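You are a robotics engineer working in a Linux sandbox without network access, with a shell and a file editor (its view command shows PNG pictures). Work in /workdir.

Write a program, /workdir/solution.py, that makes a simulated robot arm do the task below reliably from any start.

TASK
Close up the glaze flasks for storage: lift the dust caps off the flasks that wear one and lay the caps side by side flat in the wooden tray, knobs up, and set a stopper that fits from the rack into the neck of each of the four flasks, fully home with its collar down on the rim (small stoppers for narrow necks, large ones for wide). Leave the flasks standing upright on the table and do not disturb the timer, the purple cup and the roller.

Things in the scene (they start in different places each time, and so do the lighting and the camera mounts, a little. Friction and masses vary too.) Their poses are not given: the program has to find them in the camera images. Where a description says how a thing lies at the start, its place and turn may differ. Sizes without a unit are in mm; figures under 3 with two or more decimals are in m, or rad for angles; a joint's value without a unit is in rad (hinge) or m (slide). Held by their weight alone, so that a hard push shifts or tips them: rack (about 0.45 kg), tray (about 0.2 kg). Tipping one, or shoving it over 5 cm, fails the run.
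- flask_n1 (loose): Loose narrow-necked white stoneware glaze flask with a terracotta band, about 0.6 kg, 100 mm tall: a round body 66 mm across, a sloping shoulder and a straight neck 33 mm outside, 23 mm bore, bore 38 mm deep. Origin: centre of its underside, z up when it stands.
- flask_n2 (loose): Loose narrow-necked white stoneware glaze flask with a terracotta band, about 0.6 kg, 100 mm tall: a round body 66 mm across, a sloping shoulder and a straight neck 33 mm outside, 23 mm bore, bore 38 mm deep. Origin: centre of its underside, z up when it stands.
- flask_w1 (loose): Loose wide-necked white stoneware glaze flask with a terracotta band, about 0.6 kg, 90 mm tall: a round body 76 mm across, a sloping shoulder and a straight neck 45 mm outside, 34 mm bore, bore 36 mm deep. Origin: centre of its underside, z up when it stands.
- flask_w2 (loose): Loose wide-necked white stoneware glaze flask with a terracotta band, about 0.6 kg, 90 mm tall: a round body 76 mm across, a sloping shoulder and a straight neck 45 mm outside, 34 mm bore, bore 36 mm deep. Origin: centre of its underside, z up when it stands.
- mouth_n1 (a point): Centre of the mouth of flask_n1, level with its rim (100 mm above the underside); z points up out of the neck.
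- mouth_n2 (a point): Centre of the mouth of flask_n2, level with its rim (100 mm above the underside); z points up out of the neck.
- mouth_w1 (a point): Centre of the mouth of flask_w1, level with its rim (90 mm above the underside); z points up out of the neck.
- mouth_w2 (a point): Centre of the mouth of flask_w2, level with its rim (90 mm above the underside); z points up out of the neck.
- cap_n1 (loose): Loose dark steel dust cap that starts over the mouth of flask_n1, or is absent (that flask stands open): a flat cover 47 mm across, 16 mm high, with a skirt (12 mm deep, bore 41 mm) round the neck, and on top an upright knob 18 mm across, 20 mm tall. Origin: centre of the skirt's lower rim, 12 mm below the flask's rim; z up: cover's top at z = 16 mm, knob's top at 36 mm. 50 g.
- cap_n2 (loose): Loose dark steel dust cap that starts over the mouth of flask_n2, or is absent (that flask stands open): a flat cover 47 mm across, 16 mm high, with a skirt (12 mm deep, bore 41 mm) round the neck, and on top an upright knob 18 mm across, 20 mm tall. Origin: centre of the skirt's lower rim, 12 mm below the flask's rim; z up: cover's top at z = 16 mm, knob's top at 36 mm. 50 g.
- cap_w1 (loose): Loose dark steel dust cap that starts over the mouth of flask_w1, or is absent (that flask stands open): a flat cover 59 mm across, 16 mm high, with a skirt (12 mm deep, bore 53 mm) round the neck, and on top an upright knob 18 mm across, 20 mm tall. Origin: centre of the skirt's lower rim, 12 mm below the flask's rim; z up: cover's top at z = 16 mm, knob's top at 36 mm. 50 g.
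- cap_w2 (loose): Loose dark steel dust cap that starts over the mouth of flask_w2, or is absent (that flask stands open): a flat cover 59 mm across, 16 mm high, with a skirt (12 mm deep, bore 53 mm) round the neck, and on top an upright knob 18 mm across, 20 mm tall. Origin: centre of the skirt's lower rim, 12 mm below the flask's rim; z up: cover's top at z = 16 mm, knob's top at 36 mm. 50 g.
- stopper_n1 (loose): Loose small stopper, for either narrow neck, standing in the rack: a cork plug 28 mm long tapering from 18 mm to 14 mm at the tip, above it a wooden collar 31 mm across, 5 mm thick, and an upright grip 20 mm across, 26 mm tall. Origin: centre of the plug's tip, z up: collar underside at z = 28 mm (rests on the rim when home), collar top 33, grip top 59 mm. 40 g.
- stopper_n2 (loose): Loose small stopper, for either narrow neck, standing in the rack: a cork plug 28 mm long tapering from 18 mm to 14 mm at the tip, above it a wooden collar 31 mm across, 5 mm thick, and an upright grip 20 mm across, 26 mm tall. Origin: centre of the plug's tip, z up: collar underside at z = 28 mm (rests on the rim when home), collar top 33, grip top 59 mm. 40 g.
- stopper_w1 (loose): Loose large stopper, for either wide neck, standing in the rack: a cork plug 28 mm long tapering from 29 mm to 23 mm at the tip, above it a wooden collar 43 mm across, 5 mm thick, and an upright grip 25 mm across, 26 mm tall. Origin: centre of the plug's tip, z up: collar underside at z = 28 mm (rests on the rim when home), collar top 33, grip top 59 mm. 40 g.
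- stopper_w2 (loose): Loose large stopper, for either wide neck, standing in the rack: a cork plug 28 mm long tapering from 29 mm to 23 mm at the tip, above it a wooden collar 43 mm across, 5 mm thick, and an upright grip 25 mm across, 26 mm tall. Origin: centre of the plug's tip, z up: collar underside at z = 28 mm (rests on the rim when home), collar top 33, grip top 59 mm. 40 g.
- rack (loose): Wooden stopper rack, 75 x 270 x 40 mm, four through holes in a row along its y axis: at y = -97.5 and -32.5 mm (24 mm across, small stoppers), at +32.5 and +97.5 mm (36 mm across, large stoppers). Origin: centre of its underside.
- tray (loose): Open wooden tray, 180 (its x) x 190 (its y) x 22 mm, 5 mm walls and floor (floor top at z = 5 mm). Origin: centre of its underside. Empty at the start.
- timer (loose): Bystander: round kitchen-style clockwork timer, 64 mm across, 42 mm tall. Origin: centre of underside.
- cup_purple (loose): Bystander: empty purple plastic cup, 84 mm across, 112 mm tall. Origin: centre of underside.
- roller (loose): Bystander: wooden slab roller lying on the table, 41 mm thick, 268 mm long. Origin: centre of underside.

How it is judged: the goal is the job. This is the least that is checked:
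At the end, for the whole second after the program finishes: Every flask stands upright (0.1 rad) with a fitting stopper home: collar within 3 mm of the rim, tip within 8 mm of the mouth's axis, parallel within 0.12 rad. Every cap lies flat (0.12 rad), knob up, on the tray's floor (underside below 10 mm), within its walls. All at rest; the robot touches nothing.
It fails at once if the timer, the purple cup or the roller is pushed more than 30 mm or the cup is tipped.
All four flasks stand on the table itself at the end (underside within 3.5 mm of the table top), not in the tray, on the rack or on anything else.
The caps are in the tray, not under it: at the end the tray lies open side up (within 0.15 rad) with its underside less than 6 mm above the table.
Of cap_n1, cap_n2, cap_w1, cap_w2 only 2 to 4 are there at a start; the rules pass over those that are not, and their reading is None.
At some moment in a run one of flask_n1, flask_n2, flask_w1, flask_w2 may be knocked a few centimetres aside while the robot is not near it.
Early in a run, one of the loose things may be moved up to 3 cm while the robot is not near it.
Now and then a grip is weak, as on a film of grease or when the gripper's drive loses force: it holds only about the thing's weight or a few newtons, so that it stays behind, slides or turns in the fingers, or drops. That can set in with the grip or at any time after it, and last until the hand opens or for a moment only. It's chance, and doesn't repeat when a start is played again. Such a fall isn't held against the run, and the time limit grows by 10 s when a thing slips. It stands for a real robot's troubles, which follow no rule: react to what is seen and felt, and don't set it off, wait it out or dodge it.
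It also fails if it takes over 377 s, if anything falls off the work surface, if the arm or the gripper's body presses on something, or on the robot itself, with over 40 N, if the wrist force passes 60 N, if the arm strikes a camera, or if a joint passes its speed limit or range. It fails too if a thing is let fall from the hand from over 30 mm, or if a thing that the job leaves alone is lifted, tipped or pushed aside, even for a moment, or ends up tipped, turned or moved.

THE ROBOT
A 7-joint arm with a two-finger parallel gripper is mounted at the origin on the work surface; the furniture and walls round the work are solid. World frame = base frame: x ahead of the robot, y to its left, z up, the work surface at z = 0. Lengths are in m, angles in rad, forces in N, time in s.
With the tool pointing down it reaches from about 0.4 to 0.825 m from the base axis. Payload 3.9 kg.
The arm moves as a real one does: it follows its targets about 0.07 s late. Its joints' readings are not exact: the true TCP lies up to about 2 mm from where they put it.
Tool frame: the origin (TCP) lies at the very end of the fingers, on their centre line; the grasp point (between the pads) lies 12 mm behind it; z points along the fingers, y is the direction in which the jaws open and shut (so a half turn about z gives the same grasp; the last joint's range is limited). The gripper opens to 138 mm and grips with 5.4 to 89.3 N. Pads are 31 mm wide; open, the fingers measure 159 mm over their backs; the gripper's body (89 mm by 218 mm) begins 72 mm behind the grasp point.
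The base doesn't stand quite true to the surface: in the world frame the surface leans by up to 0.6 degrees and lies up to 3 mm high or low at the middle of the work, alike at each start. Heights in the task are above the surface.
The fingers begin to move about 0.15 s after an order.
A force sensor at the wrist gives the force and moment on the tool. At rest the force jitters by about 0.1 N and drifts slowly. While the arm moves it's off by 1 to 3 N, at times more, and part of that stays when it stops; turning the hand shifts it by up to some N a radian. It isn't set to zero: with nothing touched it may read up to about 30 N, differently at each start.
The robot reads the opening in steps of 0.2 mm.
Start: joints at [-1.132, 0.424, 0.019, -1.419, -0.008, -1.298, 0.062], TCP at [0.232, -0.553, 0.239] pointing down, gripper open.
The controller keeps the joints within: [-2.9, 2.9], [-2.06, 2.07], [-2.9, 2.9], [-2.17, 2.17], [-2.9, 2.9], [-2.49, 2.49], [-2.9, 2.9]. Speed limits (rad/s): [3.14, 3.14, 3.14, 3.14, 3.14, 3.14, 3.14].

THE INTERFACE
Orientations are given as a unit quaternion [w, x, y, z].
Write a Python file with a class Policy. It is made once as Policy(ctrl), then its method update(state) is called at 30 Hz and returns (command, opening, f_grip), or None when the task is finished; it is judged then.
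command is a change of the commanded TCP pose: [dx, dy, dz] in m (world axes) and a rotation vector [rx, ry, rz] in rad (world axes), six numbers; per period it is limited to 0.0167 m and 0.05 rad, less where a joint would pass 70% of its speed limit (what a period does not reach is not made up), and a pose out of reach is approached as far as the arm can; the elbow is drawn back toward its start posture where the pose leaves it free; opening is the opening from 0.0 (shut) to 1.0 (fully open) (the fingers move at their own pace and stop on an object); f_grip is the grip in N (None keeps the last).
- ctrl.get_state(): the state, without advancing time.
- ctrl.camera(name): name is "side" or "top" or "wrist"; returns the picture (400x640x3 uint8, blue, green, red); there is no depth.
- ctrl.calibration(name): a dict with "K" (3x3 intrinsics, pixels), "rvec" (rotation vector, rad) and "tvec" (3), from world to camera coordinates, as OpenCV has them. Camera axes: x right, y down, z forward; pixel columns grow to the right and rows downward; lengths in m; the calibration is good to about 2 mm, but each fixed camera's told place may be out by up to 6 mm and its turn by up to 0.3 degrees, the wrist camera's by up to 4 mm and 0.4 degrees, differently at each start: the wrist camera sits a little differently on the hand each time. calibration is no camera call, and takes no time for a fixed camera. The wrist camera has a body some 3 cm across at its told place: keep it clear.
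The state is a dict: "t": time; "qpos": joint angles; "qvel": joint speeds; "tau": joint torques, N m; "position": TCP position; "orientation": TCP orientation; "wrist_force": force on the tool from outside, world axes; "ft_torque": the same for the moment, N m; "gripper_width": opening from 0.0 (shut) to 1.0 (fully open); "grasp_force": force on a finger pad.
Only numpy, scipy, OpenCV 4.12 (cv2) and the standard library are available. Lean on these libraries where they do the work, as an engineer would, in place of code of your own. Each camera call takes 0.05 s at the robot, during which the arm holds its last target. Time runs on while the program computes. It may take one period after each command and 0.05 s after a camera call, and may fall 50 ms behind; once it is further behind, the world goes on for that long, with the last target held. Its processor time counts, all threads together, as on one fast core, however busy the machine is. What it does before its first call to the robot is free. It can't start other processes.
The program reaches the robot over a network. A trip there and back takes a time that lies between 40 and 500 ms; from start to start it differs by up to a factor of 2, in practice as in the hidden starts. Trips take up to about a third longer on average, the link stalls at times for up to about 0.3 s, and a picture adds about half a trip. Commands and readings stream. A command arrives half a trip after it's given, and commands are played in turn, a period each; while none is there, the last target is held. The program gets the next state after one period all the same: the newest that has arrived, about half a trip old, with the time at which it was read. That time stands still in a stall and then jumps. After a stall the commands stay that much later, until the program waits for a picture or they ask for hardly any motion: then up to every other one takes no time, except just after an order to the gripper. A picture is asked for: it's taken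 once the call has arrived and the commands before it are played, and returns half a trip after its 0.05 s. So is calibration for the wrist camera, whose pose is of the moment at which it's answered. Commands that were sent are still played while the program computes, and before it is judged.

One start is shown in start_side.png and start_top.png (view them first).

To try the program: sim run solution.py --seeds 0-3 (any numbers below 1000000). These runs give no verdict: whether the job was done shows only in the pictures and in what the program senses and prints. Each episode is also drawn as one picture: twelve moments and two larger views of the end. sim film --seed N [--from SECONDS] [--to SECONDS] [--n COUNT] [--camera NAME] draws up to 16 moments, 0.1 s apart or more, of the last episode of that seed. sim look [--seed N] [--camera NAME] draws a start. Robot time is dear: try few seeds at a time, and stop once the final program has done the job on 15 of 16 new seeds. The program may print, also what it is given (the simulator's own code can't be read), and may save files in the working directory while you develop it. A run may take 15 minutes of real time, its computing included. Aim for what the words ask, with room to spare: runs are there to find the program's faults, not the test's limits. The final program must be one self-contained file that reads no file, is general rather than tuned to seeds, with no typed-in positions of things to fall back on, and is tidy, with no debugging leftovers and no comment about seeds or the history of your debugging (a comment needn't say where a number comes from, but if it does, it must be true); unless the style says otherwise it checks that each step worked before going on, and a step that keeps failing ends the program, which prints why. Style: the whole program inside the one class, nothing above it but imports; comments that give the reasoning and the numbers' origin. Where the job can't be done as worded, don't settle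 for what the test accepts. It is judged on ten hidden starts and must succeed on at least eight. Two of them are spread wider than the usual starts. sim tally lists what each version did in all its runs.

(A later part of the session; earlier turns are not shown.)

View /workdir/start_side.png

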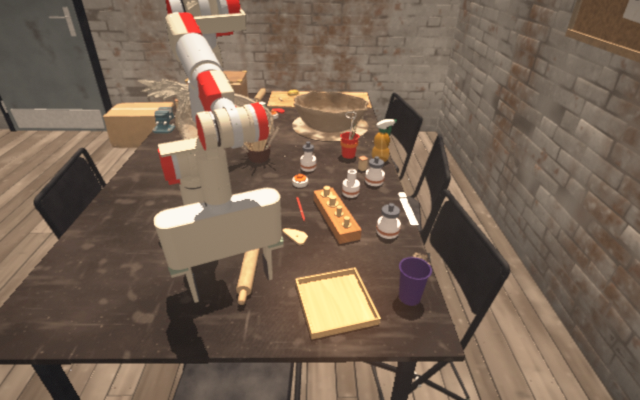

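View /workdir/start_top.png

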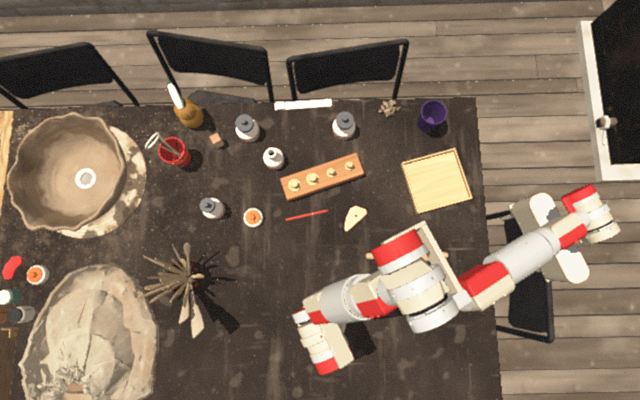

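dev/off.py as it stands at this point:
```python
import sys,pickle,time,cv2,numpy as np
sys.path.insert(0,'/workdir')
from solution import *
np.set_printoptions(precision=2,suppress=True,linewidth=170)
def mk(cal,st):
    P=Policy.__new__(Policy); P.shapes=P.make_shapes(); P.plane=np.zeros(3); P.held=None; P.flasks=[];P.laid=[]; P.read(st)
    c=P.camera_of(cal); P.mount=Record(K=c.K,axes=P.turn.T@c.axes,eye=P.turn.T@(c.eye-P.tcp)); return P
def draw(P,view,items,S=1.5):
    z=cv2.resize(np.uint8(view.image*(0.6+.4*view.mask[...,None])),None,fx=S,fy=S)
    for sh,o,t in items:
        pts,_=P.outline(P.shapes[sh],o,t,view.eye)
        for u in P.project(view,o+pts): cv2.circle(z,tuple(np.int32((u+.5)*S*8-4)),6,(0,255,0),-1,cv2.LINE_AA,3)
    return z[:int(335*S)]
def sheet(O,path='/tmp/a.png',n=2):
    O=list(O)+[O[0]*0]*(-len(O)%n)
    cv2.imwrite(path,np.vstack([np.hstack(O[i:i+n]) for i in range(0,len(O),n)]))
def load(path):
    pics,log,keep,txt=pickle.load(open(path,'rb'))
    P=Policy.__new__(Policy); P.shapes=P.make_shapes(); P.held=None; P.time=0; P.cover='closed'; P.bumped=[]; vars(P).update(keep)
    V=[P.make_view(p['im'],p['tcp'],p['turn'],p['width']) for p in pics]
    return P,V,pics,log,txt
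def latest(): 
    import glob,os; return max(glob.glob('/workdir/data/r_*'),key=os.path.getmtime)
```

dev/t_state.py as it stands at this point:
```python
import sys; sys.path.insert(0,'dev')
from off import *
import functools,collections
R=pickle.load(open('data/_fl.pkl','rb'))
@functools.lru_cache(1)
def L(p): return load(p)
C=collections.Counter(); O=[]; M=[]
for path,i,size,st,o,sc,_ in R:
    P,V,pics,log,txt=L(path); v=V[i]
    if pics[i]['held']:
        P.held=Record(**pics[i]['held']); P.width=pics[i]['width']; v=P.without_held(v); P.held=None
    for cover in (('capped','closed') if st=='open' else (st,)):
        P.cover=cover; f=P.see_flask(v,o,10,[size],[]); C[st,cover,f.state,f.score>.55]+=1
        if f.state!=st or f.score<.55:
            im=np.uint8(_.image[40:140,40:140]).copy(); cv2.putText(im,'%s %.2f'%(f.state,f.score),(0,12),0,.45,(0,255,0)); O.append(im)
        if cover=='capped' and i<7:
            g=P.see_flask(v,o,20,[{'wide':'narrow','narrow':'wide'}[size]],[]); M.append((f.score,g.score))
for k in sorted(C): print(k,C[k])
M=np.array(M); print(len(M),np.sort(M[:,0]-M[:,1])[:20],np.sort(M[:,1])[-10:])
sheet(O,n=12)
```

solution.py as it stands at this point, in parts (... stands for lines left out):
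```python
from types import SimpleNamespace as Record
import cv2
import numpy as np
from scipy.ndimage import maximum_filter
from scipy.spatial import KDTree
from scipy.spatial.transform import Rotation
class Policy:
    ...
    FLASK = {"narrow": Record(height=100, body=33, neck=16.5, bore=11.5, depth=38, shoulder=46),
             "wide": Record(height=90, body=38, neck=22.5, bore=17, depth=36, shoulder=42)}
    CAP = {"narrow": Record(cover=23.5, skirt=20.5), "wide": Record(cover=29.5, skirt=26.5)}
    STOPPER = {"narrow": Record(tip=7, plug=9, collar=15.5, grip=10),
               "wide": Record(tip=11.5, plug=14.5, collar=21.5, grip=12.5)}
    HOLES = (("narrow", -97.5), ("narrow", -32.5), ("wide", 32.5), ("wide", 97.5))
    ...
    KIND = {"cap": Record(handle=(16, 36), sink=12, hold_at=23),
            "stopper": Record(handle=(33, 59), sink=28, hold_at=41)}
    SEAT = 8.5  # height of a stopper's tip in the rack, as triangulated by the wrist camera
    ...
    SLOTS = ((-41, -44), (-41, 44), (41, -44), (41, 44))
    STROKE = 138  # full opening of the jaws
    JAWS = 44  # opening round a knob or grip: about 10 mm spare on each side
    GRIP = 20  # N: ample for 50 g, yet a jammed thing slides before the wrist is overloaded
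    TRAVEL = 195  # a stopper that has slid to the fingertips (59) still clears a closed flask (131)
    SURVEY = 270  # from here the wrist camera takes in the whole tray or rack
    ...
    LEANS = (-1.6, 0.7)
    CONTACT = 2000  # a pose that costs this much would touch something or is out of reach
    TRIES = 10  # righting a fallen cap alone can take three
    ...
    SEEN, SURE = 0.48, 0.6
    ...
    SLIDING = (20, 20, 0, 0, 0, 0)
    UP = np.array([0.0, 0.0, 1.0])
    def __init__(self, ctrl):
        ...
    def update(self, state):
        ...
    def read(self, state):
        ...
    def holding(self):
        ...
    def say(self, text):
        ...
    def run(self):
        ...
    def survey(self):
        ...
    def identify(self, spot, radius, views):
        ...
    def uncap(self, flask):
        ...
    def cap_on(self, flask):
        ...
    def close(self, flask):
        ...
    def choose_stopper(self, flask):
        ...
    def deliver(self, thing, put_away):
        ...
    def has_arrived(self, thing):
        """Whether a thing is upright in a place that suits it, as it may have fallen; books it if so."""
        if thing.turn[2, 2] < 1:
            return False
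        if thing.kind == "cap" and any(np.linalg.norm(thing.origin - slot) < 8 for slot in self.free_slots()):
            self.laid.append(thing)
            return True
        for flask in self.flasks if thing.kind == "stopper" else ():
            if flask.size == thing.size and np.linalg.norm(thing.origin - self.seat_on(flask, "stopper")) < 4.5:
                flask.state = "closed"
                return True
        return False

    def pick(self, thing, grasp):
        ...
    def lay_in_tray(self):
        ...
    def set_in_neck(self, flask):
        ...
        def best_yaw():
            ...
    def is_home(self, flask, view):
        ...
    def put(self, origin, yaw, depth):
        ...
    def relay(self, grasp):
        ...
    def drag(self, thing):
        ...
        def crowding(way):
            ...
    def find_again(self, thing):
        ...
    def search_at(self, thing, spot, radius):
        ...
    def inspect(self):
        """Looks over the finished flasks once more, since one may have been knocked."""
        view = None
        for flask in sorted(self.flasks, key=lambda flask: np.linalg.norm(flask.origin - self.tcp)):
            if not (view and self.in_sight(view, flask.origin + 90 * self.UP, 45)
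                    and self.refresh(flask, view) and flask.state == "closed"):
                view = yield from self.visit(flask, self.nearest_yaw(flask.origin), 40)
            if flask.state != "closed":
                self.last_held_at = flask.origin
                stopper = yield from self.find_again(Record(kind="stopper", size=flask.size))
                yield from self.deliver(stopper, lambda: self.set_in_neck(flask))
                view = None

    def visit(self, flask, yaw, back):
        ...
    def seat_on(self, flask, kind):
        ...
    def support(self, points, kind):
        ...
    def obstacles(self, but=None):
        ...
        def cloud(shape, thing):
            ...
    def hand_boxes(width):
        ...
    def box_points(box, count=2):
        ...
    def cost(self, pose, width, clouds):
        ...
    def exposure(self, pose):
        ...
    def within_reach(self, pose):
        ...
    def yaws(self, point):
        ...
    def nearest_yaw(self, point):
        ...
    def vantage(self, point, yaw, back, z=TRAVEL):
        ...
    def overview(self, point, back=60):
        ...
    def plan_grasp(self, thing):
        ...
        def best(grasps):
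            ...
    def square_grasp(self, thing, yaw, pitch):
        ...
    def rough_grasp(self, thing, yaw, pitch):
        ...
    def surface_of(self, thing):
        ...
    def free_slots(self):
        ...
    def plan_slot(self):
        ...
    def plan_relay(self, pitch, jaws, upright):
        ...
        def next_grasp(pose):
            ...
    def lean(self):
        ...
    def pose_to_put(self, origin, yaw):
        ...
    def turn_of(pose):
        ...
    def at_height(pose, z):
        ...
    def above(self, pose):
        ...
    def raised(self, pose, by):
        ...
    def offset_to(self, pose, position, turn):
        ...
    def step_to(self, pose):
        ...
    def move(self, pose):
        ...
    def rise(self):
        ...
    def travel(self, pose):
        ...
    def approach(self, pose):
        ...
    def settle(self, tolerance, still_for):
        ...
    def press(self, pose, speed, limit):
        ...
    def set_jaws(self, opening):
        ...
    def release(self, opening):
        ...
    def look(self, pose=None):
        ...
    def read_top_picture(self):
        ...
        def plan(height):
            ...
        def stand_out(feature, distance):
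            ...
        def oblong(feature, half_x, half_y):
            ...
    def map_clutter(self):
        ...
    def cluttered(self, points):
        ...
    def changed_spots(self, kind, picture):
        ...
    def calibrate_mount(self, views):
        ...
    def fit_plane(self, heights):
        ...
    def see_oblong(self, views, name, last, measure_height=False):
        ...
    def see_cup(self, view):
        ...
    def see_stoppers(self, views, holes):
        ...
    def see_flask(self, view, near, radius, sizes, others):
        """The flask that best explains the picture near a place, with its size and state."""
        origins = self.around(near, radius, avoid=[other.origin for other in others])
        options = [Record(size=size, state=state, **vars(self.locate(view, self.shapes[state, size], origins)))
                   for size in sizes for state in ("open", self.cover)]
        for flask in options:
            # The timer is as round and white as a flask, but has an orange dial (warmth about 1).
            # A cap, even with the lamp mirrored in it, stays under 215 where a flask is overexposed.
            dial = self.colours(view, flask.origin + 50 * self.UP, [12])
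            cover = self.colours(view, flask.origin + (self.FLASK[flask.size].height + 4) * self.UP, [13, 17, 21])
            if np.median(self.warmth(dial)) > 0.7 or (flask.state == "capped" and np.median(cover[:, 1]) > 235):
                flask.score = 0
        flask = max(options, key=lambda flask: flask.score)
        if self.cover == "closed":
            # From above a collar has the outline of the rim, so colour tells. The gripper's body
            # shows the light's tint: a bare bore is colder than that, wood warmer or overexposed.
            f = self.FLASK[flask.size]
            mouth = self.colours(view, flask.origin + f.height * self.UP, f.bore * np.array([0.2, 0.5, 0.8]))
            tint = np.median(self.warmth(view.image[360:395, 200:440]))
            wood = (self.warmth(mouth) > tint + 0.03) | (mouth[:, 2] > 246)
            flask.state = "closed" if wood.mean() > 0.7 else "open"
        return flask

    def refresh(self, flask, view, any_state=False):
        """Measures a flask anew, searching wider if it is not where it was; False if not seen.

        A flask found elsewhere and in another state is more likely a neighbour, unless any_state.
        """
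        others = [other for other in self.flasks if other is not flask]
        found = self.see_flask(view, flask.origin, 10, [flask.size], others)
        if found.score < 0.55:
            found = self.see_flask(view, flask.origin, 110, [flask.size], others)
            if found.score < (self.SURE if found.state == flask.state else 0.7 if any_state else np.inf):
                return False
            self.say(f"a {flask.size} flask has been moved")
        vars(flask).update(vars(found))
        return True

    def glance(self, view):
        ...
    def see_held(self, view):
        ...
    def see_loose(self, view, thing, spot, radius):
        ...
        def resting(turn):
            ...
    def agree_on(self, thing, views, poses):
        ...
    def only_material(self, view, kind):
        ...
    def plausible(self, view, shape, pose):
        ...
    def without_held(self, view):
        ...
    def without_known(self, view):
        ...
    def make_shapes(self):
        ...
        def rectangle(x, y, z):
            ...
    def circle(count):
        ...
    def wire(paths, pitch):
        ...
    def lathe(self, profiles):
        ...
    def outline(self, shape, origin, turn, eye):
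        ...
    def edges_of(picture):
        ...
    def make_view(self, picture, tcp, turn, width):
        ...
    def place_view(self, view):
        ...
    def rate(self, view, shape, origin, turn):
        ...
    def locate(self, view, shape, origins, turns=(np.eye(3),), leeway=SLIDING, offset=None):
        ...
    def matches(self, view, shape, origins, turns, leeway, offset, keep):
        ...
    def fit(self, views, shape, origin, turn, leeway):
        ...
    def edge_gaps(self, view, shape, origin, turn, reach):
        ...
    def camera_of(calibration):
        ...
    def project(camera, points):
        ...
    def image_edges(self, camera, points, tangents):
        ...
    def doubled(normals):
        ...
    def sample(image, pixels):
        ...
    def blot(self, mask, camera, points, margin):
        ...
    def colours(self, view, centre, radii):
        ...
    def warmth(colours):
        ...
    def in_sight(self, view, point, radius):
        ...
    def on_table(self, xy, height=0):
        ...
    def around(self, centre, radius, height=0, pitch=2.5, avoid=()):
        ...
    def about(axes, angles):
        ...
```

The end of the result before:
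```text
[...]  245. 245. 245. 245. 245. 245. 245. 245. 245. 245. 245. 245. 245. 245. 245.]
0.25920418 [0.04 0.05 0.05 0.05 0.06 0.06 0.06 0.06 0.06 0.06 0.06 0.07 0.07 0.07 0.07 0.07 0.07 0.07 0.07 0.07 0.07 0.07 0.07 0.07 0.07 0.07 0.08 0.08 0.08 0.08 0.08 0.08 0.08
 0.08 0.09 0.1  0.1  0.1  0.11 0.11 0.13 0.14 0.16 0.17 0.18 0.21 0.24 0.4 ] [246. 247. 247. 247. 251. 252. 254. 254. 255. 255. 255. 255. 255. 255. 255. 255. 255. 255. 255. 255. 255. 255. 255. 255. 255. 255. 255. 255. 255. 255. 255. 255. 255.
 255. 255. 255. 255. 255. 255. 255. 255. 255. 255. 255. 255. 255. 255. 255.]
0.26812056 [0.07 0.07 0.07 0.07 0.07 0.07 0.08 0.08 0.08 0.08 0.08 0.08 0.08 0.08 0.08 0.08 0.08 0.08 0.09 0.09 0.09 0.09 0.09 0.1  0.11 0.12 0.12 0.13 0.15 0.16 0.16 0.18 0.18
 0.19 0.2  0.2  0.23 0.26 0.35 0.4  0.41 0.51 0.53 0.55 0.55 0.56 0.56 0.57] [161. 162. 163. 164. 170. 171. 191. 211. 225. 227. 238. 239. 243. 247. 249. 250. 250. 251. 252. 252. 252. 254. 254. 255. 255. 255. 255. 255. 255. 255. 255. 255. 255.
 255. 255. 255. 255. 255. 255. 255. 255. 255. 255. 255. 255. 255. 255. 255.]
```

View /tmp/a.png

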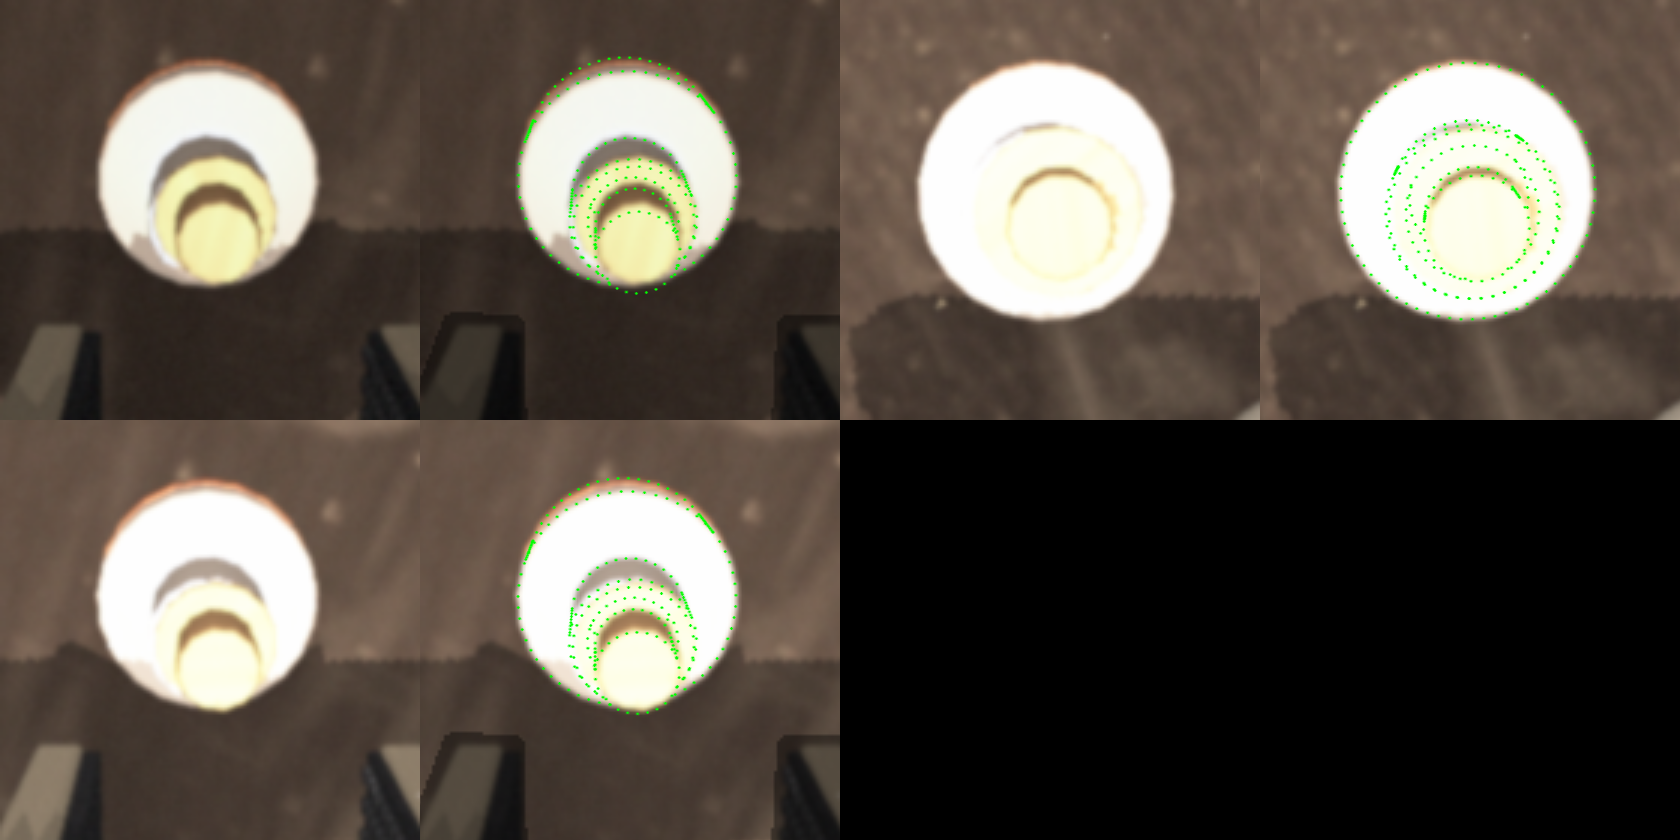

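```bash
cd /workdir && python3 - <<'E'
s=open('solution.py').read()
def rep(a,b,n=1):
    global s
    assert s.count(a)==n,(a,s.count(a)); s=s.replace(a,b)
def span(a,b): return s[s.index(a):s.index(b,s.index(a))]
rep('''            wood = (self.warmth(mouth) > tint + 0.03) | (mouth[:, 2] > 246)
            flask.state = "closed" if wood.mean() > 0.7 else "open"
''','''            clipped = 0.96 * view.image[..., 2].max()  # the level of clipping varies with the exposure
            wood = (self.warmth(mouth) > tint + 0.03) | (mouth[:, 2] > clipped)
            flask.state = "closed" if wood.mean() > 0.65 else "open"
''')
rep(span('''            if found.score < (self.SURE if found.state == flask.state''','''        vars(flask).update(vars(found))'''),'''            if np.linalg.norm(found.origin - flask.origin) < 10:
                needed = 0.42  # overexposure washes out edges, but nothing near explains the picture better
            else:
                needed = self.SURE if found.state == flask.state else 0.7 if any_state else np.inf
            if found.score < needed:
                return False
            if needed >= self.SURE:
                self.say(f"a {flask.size} flask has been moved")
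''')
rep("view = yield from self.visit(flask, self.nearest_yaw(flask.origin), 40)","view = yield from self.visit(flask, self.nearest_yaw(flask.origin), 10)")
rep('''        if thing.turn[2, 2] < 1:
            return False
        if thing.kind == "cap" and any(''','''        if thing.turn[2, 2] < 0.993:  # 0.12 rad
            return False
        if thing.kind == "cap" and any(''')
open('solution.py','w').write(s)
E
python3 dev/collect.py | tail -1; python3 dev/t_state.py
cat > dev/t_share.py <<'E'
import sys; sys.path.insert(0,'dev')
from off import *
import functools
R=pickle.load(open('data/_fl.pkl','rb'))
@functools.lru_cache(1)
def L(p): return load(p)
S=[];mx=[]
for path,i,size,st,o,sc,_ in R:
    if st=='capped': continue
    P,V,*_=L(path); v=V[i]; f=P.FLASK[size]; m=P.colours(v,o+f.height*P.UP,f.bore*np.array([.2,.5,.8])); tint=np.median(P.warmth(v.image[360:395,200:440]))
    S.append(((P.warmth(m)>tint+.03)|(m[:,2]>.96*v.image[...,2].max())).mean()); mx.append(v.image[...,2].max())
print(np.histogram(S,np.arange(0,1.11,.1))[0],np.percentile(mx,[0,1,5,50]))
E
python3 dev/t_share.py
```

View /tmp/a.png

```text
data/h403.pkl 713
('capped', 'capped', 'capped', np.True_) 152
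('capped', 'capped', 'open', np.False_) 1
('closed', 'closed', 'closed', np.True_) 180
('closed', 'closed', 'open', np.True_) 18
('open', 'capped', 'open', np.True_) 362
('open', 'closed', 'open', np.True_) 362
152 [-0.32  0.21  0.22  0.25  0.27  0.28  0.28  0.28  0.29  0.29  0.29  0.3   0.3   0.31  0.31  0.31  0.31  0.31  0.31  0.31] [0.56 0.56 0.56 0.56 0.56 0.57 0.58 0.58 0.59 0.6 ]
[370   5   1   1   3   0   0   0   0   9 171] [235.58 240.8  243.41 255.  ]
```

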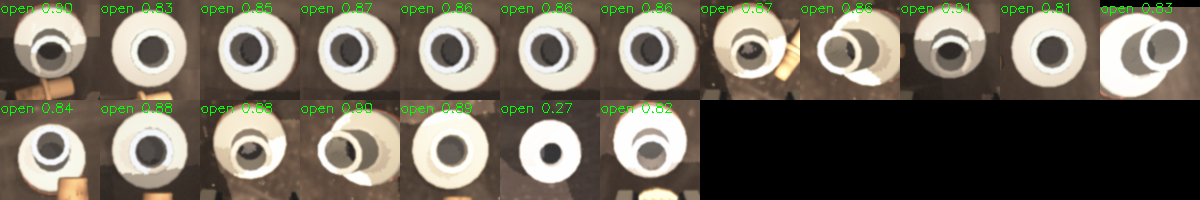

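```bash
cd /workdir && sed -i 's/wood.mean() > 0.65/wood.mean() > 0.7/' solution.py; awk 'length>120{print FILENAME": "FNR}' solution.py; md5sum solution.py; time sim run solution.py --seeds 500-515 | grep -v -E "in its place$|printed:"
```

```text
4a957b8cc8395a6d3d3012ccaa3826e7  solution.py
seed 500: ran (190.17 s, 6.07 s of it while the program computed)
  peaks (forces smoothed over 0.04 s; joint_speed as a share of its limit): {'wrist_N': 12.54, 'joint_speed': 0.55}
      15.0 s  flasks: wide open, narrow open, narrow capped, wide capped
     102.2 s  the wide stopper is not yet in its place: looking for it
     107.1 s  found it, tilted by 0 degrees
     188.8 s  done: 2 caps lie in the tray and all four flasks are stoppered
seed 501: ran (222.46 s, 5.41 s of it while the program computed)
  peaks (forces smoothed over 0.04 s; joint_speed as a share of its limit): {'wrist_N': 17.52, 'joint_speed': 0.44}
      23.0 s  flasks: narrow capped, narrow open, wide capped, wide capped
     221.0 s  done: 3 caps lie in the tray and all four flasks are stoppered
seed 502: ran (214.15 s, 5.03 s of it while the program computed)
  peaks (forces smoothed over 0.04 s; joint_speed as a share of its limit): {'wrist_N': 11.65, 'joint_speed': 0.53}
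      16.7 s  flasks: narrow capped, wide capped, narrow capped, wide capped
     134.3 s  a narrow flask has been moved
     212.8 s  done: 4 caps lie in the tray and all four flasks are stoppered
seed 503: ran (179.24 s, 4.29 s of it while the program computed)
  peaks (forces smoothed over 0.04 s; joint_speed as a share of its limit): {'wrist_N': 21.92, 'joint_speed': 0.44}
      19.4 s  flasks: wide open, narrow open, narrow capped, wide capped
      71.5 s  a wide flask has been moved
     177.7 s  done: 2 caps lie in the tray and all four flasks are stoppered
seed 504: ran (175.47 s, 4.17 s of it while the program computed)
  peaks (forces smoothed over 0.04 s; joint_speed as a share of its limit): {'wrist_N': 10.7, 'joint_speed': 0.46}
      20.1 s  flasks: narrow open, wide open, narrow capped, wide capped
     126.4 s  a narrow flask has been moved
     174.1 s  done: 2 caps lie in the tray and all four flasks are stoppered
seed 505: ran (275.37 s, 9.34 s of it while the program computed)
  peaks (forces smoothed over 0.04 s; joint_speed as a share of its limit): {'wrist_N': 13.2, 'joint_speed': 0.59}
      24.0 s  flasks: narrow capped, narrow capped, wide capped, wide capped
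      75.1 s  a wide flask has been moved
     194.0 s  the narrow stopper is not yet in its place: looking for it
     199.2 s  found it, tilted by 3 degrees
     240.3 s  the narrow stopper is not yet in its place: looking for it
     245.1 s  found it, tilted by 0 degrees
     273.8 s  done: 4 caps lie in the tray and all four flasks are stoppered
seed 506: ran (198.66 s, 4.49 s of it while the program computed)
  peaks (forces smoothed over 0.04 s; joint_speed as a share of its limit): {'wrist_N': 13.04, 'joint_speed': 0.51}
      27.3 s  flasks: wide open, narrow open, wide capped, narrow capped
      86.6 s  a wide flask has been moved
     197.2 s  done: 2 caps lie in the tray and all four flasks are stoppered
seed 507: ran (231.27 s, 4.43 s of it while the program computed)
  peaks (forces smoothed over 0.04 s; joint_speed as a share of its limit): {'wrist_N': 15.63, 'joint_speed': 0.61}
      24.7 s  flasks: wide open, narrow open, narrow capped, wide capped
      63.9 s  the wide cap is not yet in its place: looking for it
      73.1 s  the wide cap is not yet in its place: looking for it
     229.8 s  done: 2 caps lie in the tray and all four flasks are stoppered
seed 508: ran (175.47 s, 3.8 s of it while the program computed)
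  peaks (forces smoothed over 0.04 s; joint_speed as a share of its limit): {'wrist_N': 11.57, 'joint_speed': 0.42}
      18.7 s  flasks: wide open, narrow open, narrow capped, wide capped
     174.1 s  done: 2 caps lie in the tray and all four flasks are stoppered
seed 509: ran (211.39 s, 4.67 s of it while the program computed)
  peaks (forces smoothed over 0.04 s; joint_speed as a share of its limit): {'wrist_N': 14.18, 'joint_speed': 0.53}
      14.9 s  flasks: wide open, wide capped, narrow capped, narrow capped
      71.0 s  a narrow flask has been moved
     209.9 s  done: 3 caps lie in the tray and all four flasks are stoppered
seed 510: ran (296.77 s, 8.22 s of it while the program computed)
  peaks (forces smoothed over 0.04 s; joint_speed as a share of its limit): {'wrist_N': 14.99, 'joint_speed': 0.51}
      31.2 s  flasks: wide capped, wide capped, narrow capped, narrow capped
      44.6 s  the wide cap is not yet in its place: looking for it
      46.9 s  a wide flask has been moved
     174.9 s  the wide stopper is not yet in its place: looking for it
     200.2 s  found it, tilted by 0 degrees
     200.2 s  the wide stopper is in its place after all
     295.3 s  done: 4 caps lie in the tray and all four flasks are stoppered
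seed 511: ran (167.83 s, 4.23 s of it while the program computed)
  peaks (forces smoothed over 0.04 s; joint_speed as a share of its limit): {'wrist_N': 11.78, 'joint_speed': 0.54}
      17.8 s  flasks: wide open, narrow capped, narrow open, wide capped
     166.4 s  done: 2 caps lie in the tray and all four flasks are stoppered
seed 512: ran (235.42 s, 4.98 s of it while the program computed)
  peaks (forces smoothed over 0.04 s; joint_speed as a share of its limit): {'wrist_N': 11.43, 'joint_speed': 0.55}
      18.2 s  flasks: narrow capped, wide capped, narrow capped, wide capped
      71.7 s  a narrow flask has been moved
     234.0 s  done: 4 caps lie in the tray and all four flasks are stoppered
seed 513: ran (216.16 s, 4.5 s of it while the program computed)
  peaks (forces smoothed over 0.04 s; joint_speed as a share of its limit): {'wrist_N': 18.15, 'joint_speed': 0.41}
      25.8 s  flasks: narrow open, narrow capped, wide capped, wide capped
     214.8 s  done: 3 caps lie in the tray and all four flasks are stoppered
seed 514: ran (214.52 s, 4.66 s of it while the program computed)
  peaks (forces smoothed over 0.04 s; joint_speed as a share of its limit): {'wrist_N': 18.03, 'joint_speed': 0.39}
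      19.4 s  flasks: wide capped, wide capped, narrow capped, narrow capped
     213.1 s  done: 4 caps lie in the tray and all four flasks are stoppered
seed 515: ran (200.8 s, 4.68 s of it while the program computed)
  peaks (forces smoothed over 0.04 s; joint_speed as a share of its limit): {'wrist_N': 11.79, 'joint_speed': 0.5}
      22.4 s  flasks: narrow capped, wide capped, wide open, narrow capped
      39.1 s  a narrow flask has been moved
     199.4 s  done: 3 caps lie in the tray and all four flasks are stoppered
seed 500 drawn, picture: /workdir/pics/film_78_500.png
seed 501 drawn, picture: /workdir/pics/film_78_501.png
seed 502 drawn, picture: /workdir/pics/film_78_502.png
seed 503 drawn, picture: /workdir/pics/film_78_503.png
seed 504 drawn, picture: /workdir/pics/film_78_504.png
seed 505 drawn, picture: /workdir/pics/film_78_505.png
seed 506 drawn, picture: /workdir/pics/film_78_506.png
seed 507 drawn, picture: /workdir/pics/film_78_507.png
seed 508 drawn, picture: /workdir/pics/film_78_508.png
seed 509 drawn, picture: /workdir/pics/film_78_509.png
seed 510 drawn, picture: /workdir/pics/film_78_510.png
seed 511 drawn, picture: /workdir/pics/film_78_511.png
seed 512 drawn, picture: /workdir/pics/film_78_512.png
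seed 513 drawn, picture: /workdir/pics/film_78_513.png
seed 514 drawn, picture: /workdir/pics/film_78_514.png
seed 515 drawn, picture: /workdir/pics/film_78_515.png
16 run

real	28m36.698s
user	0m0.034s
sys	0m0.000s
```

```bash
cd /workdir && python3 - <<'E'
import cv2,numpy as np
for part in (0,1):
    O=[]
    for s in range(500+8*part,508+8*part):
        im=cv2.imread(f'pics/film_78_{s}.png')
        top=cv2.resize(im[765:995,690:1100],None,fx=1.4,fy=1.4,interpolation=cv2.INTER_CUBIC)
        side=cv2.resize(im[530:650,1020:1140],(322,322),interpolation=cv2.INTER_CUBIC)
        t=np.hstack([top,side]); cv2.putText(t,str(s),(4,20),0,.7,(0,255,0),2); O.append(t)
    cv2.imwrite(f'/tmp/end{part}.png',np.vstack([np.hstack(O[i:i+2]) for i in range(0,8,2)]))
E
sim tally | tail -2; sim film --seed 510 --from 160 --to 202 --n 16 --camera wrist; sim film --seed 505 --from 184 --to 250 --n 16 --camera wrist; sim film --seed 507 --from 56 --to 86 --n 12 --camera wrist
```

View /tmp/end0.png

View /tmp/end1.png

```text
version 17, dev/run.py: 1 runs, on seeds 403; peak wrist force 12 N, highest fall 0 mm, largest shift of a thing to be left alone 0 mm
version 18, solution.py as it stands: 16 runs, on seeds 500-515; peak wrist force 22 N, highest fall 1 mm, largest shift of a thing to be left alone 2 mm
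picture: /workdir/pics/part_14_510.png
picture: /workdir/pics/part_15_505.png
picture: /workdir/pics/part_16_507.png
```

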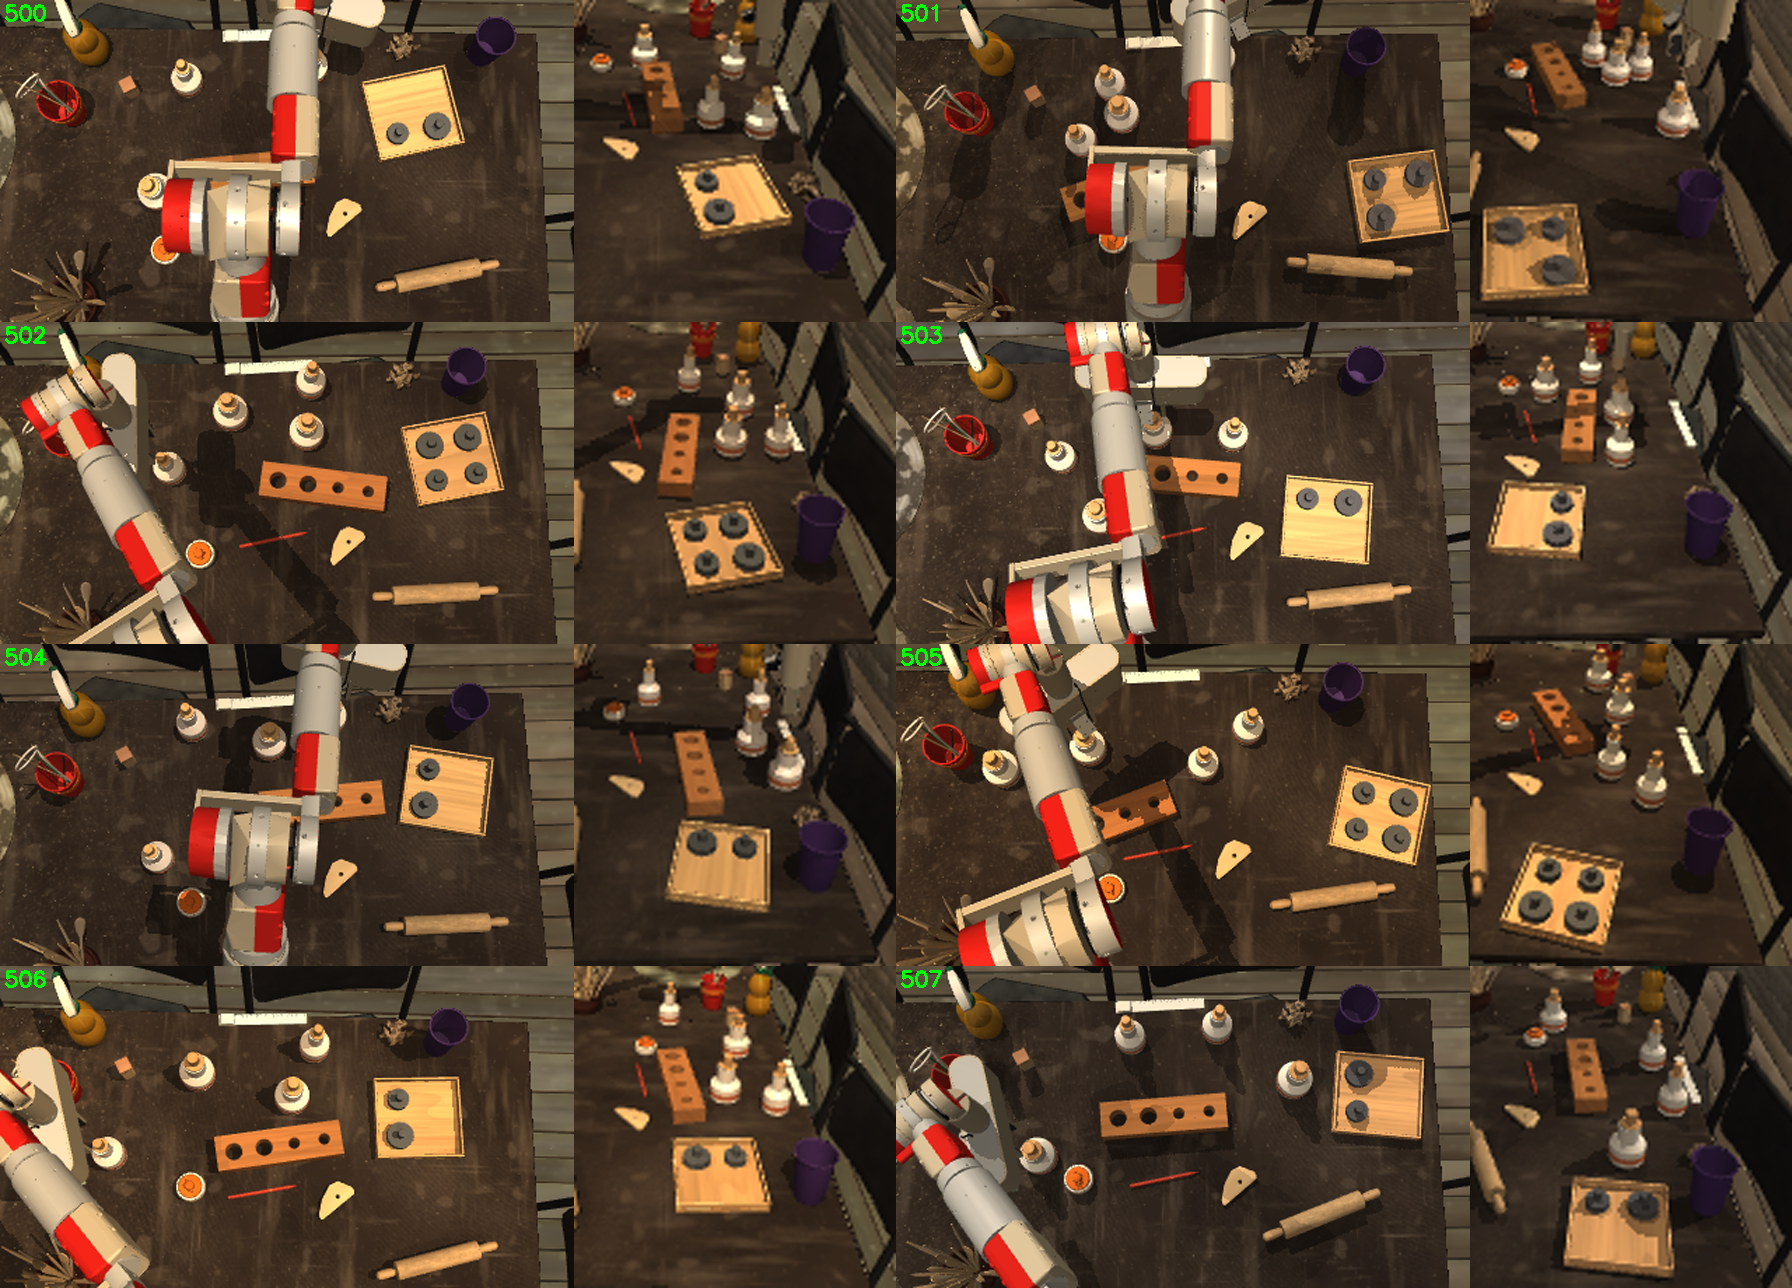

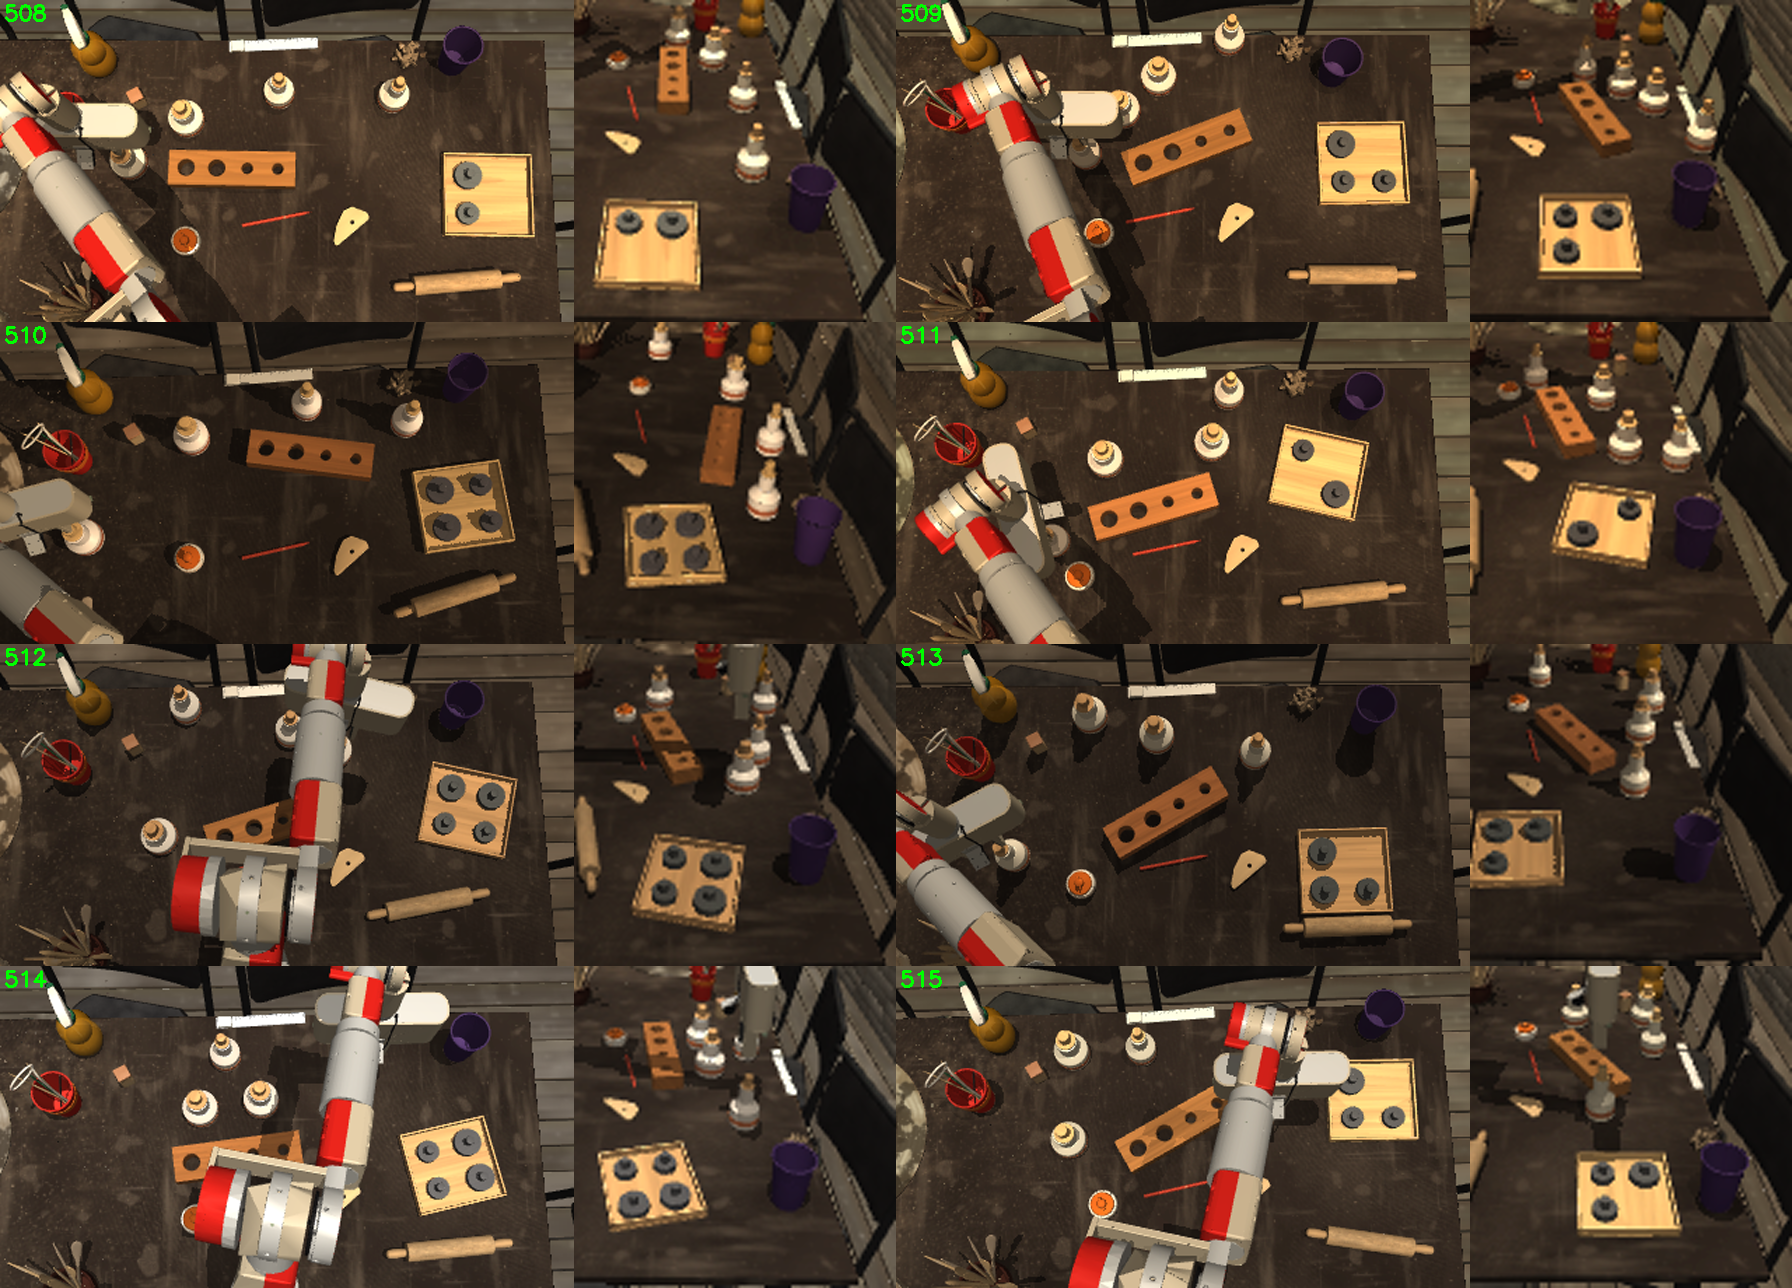

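View /workdir/pics/part_14_510.png

View /workdir/pics/part_15_505.png

View /workdir/pics/part_16_507.png

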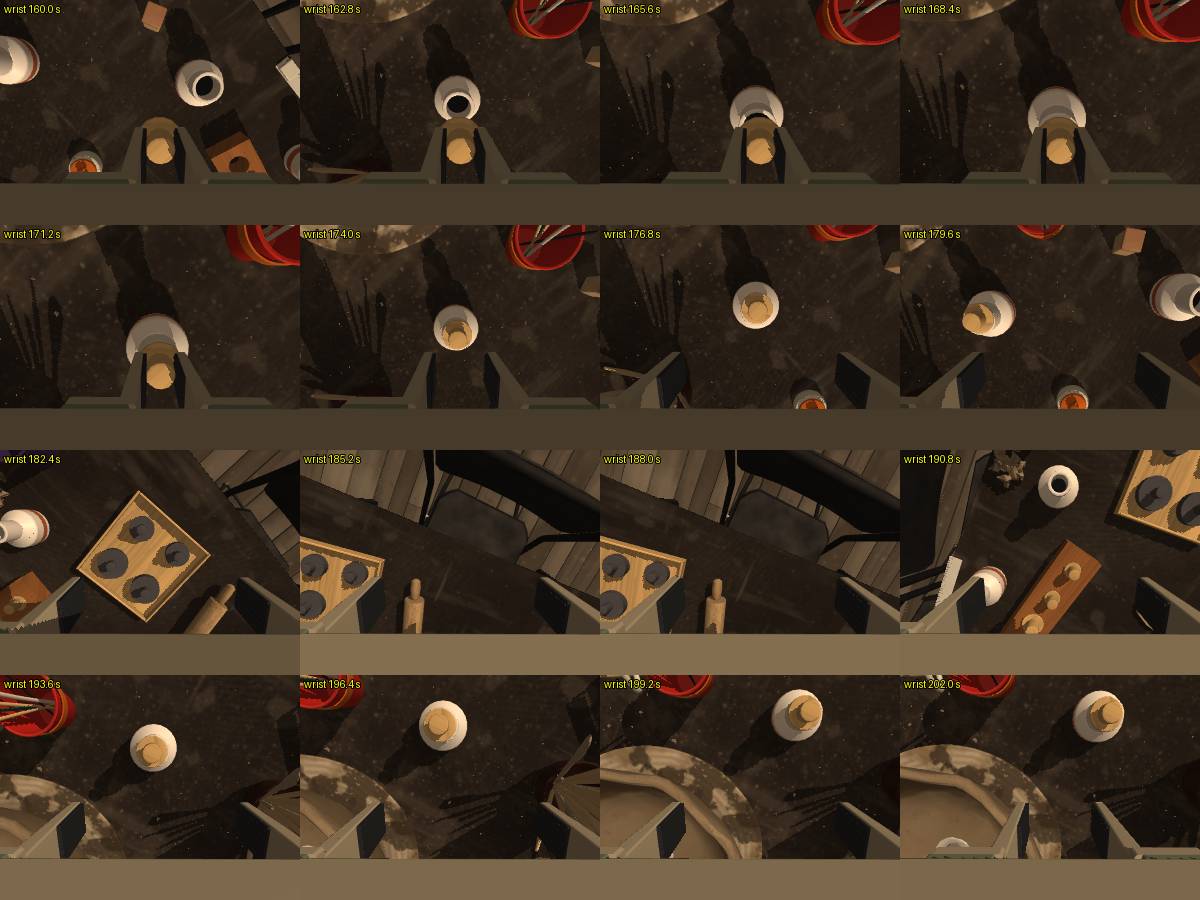

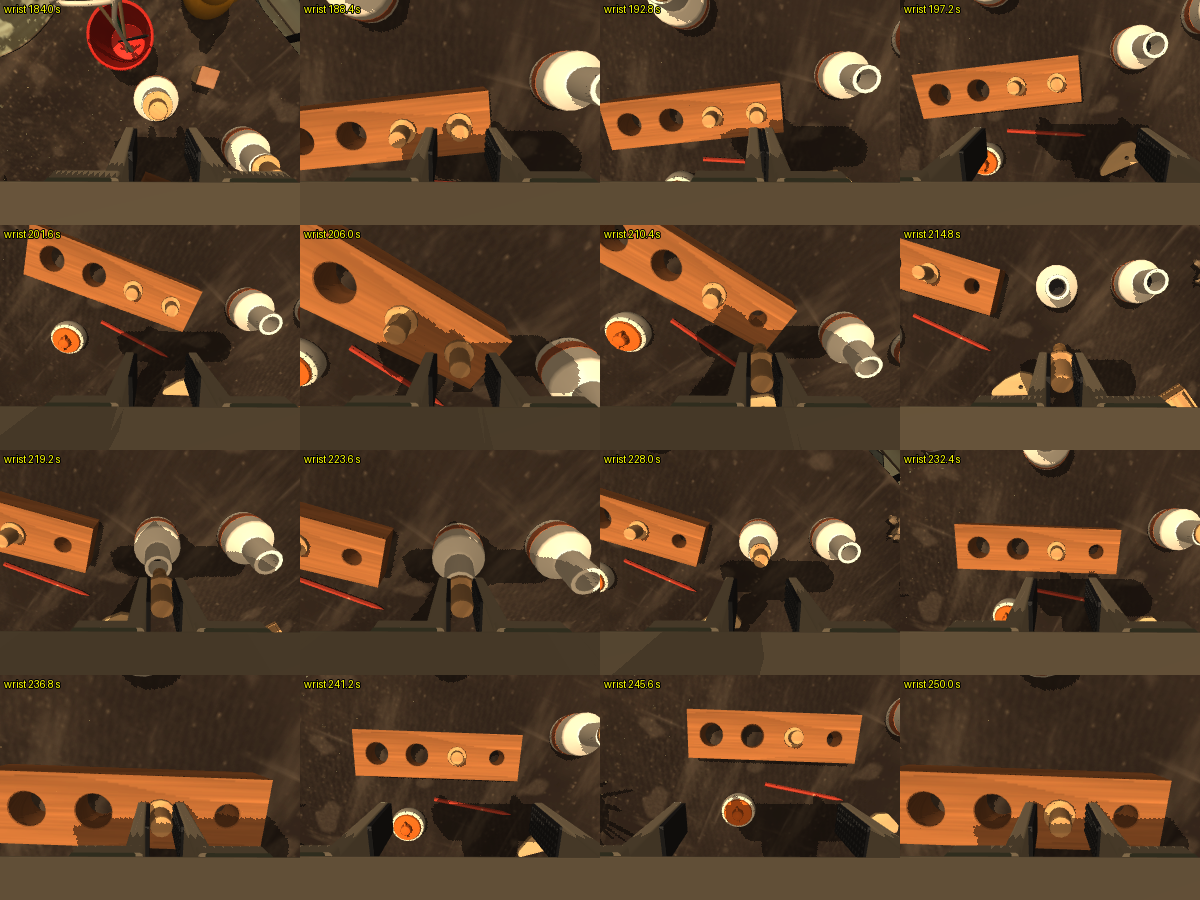

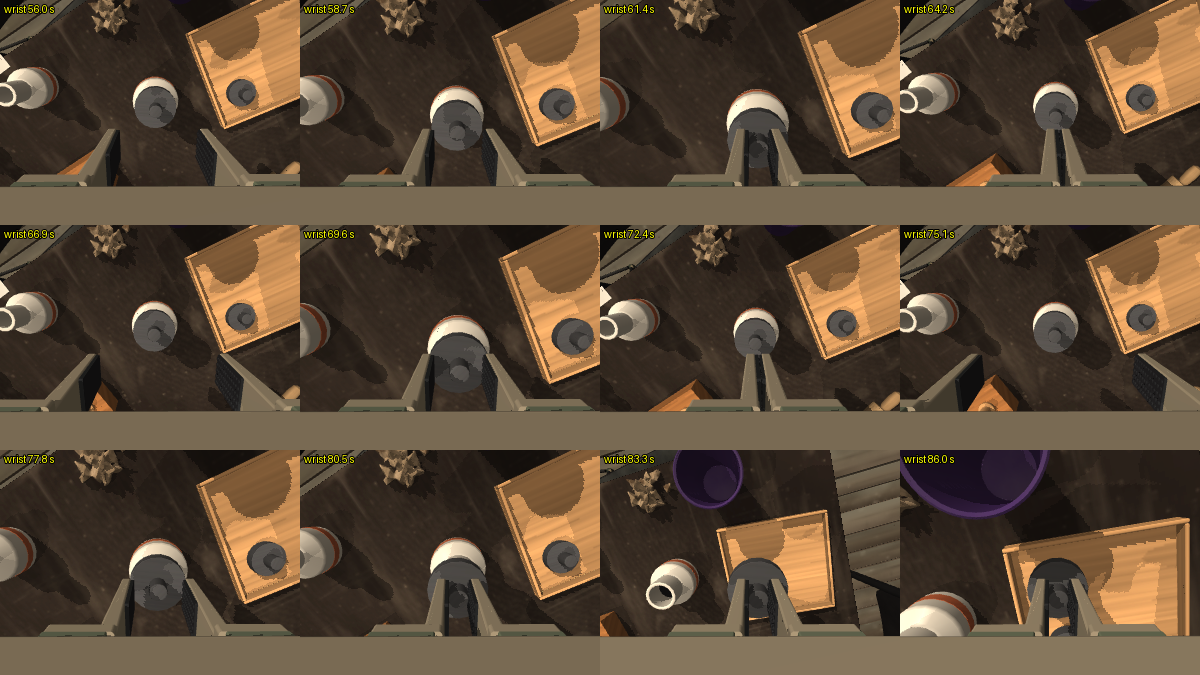

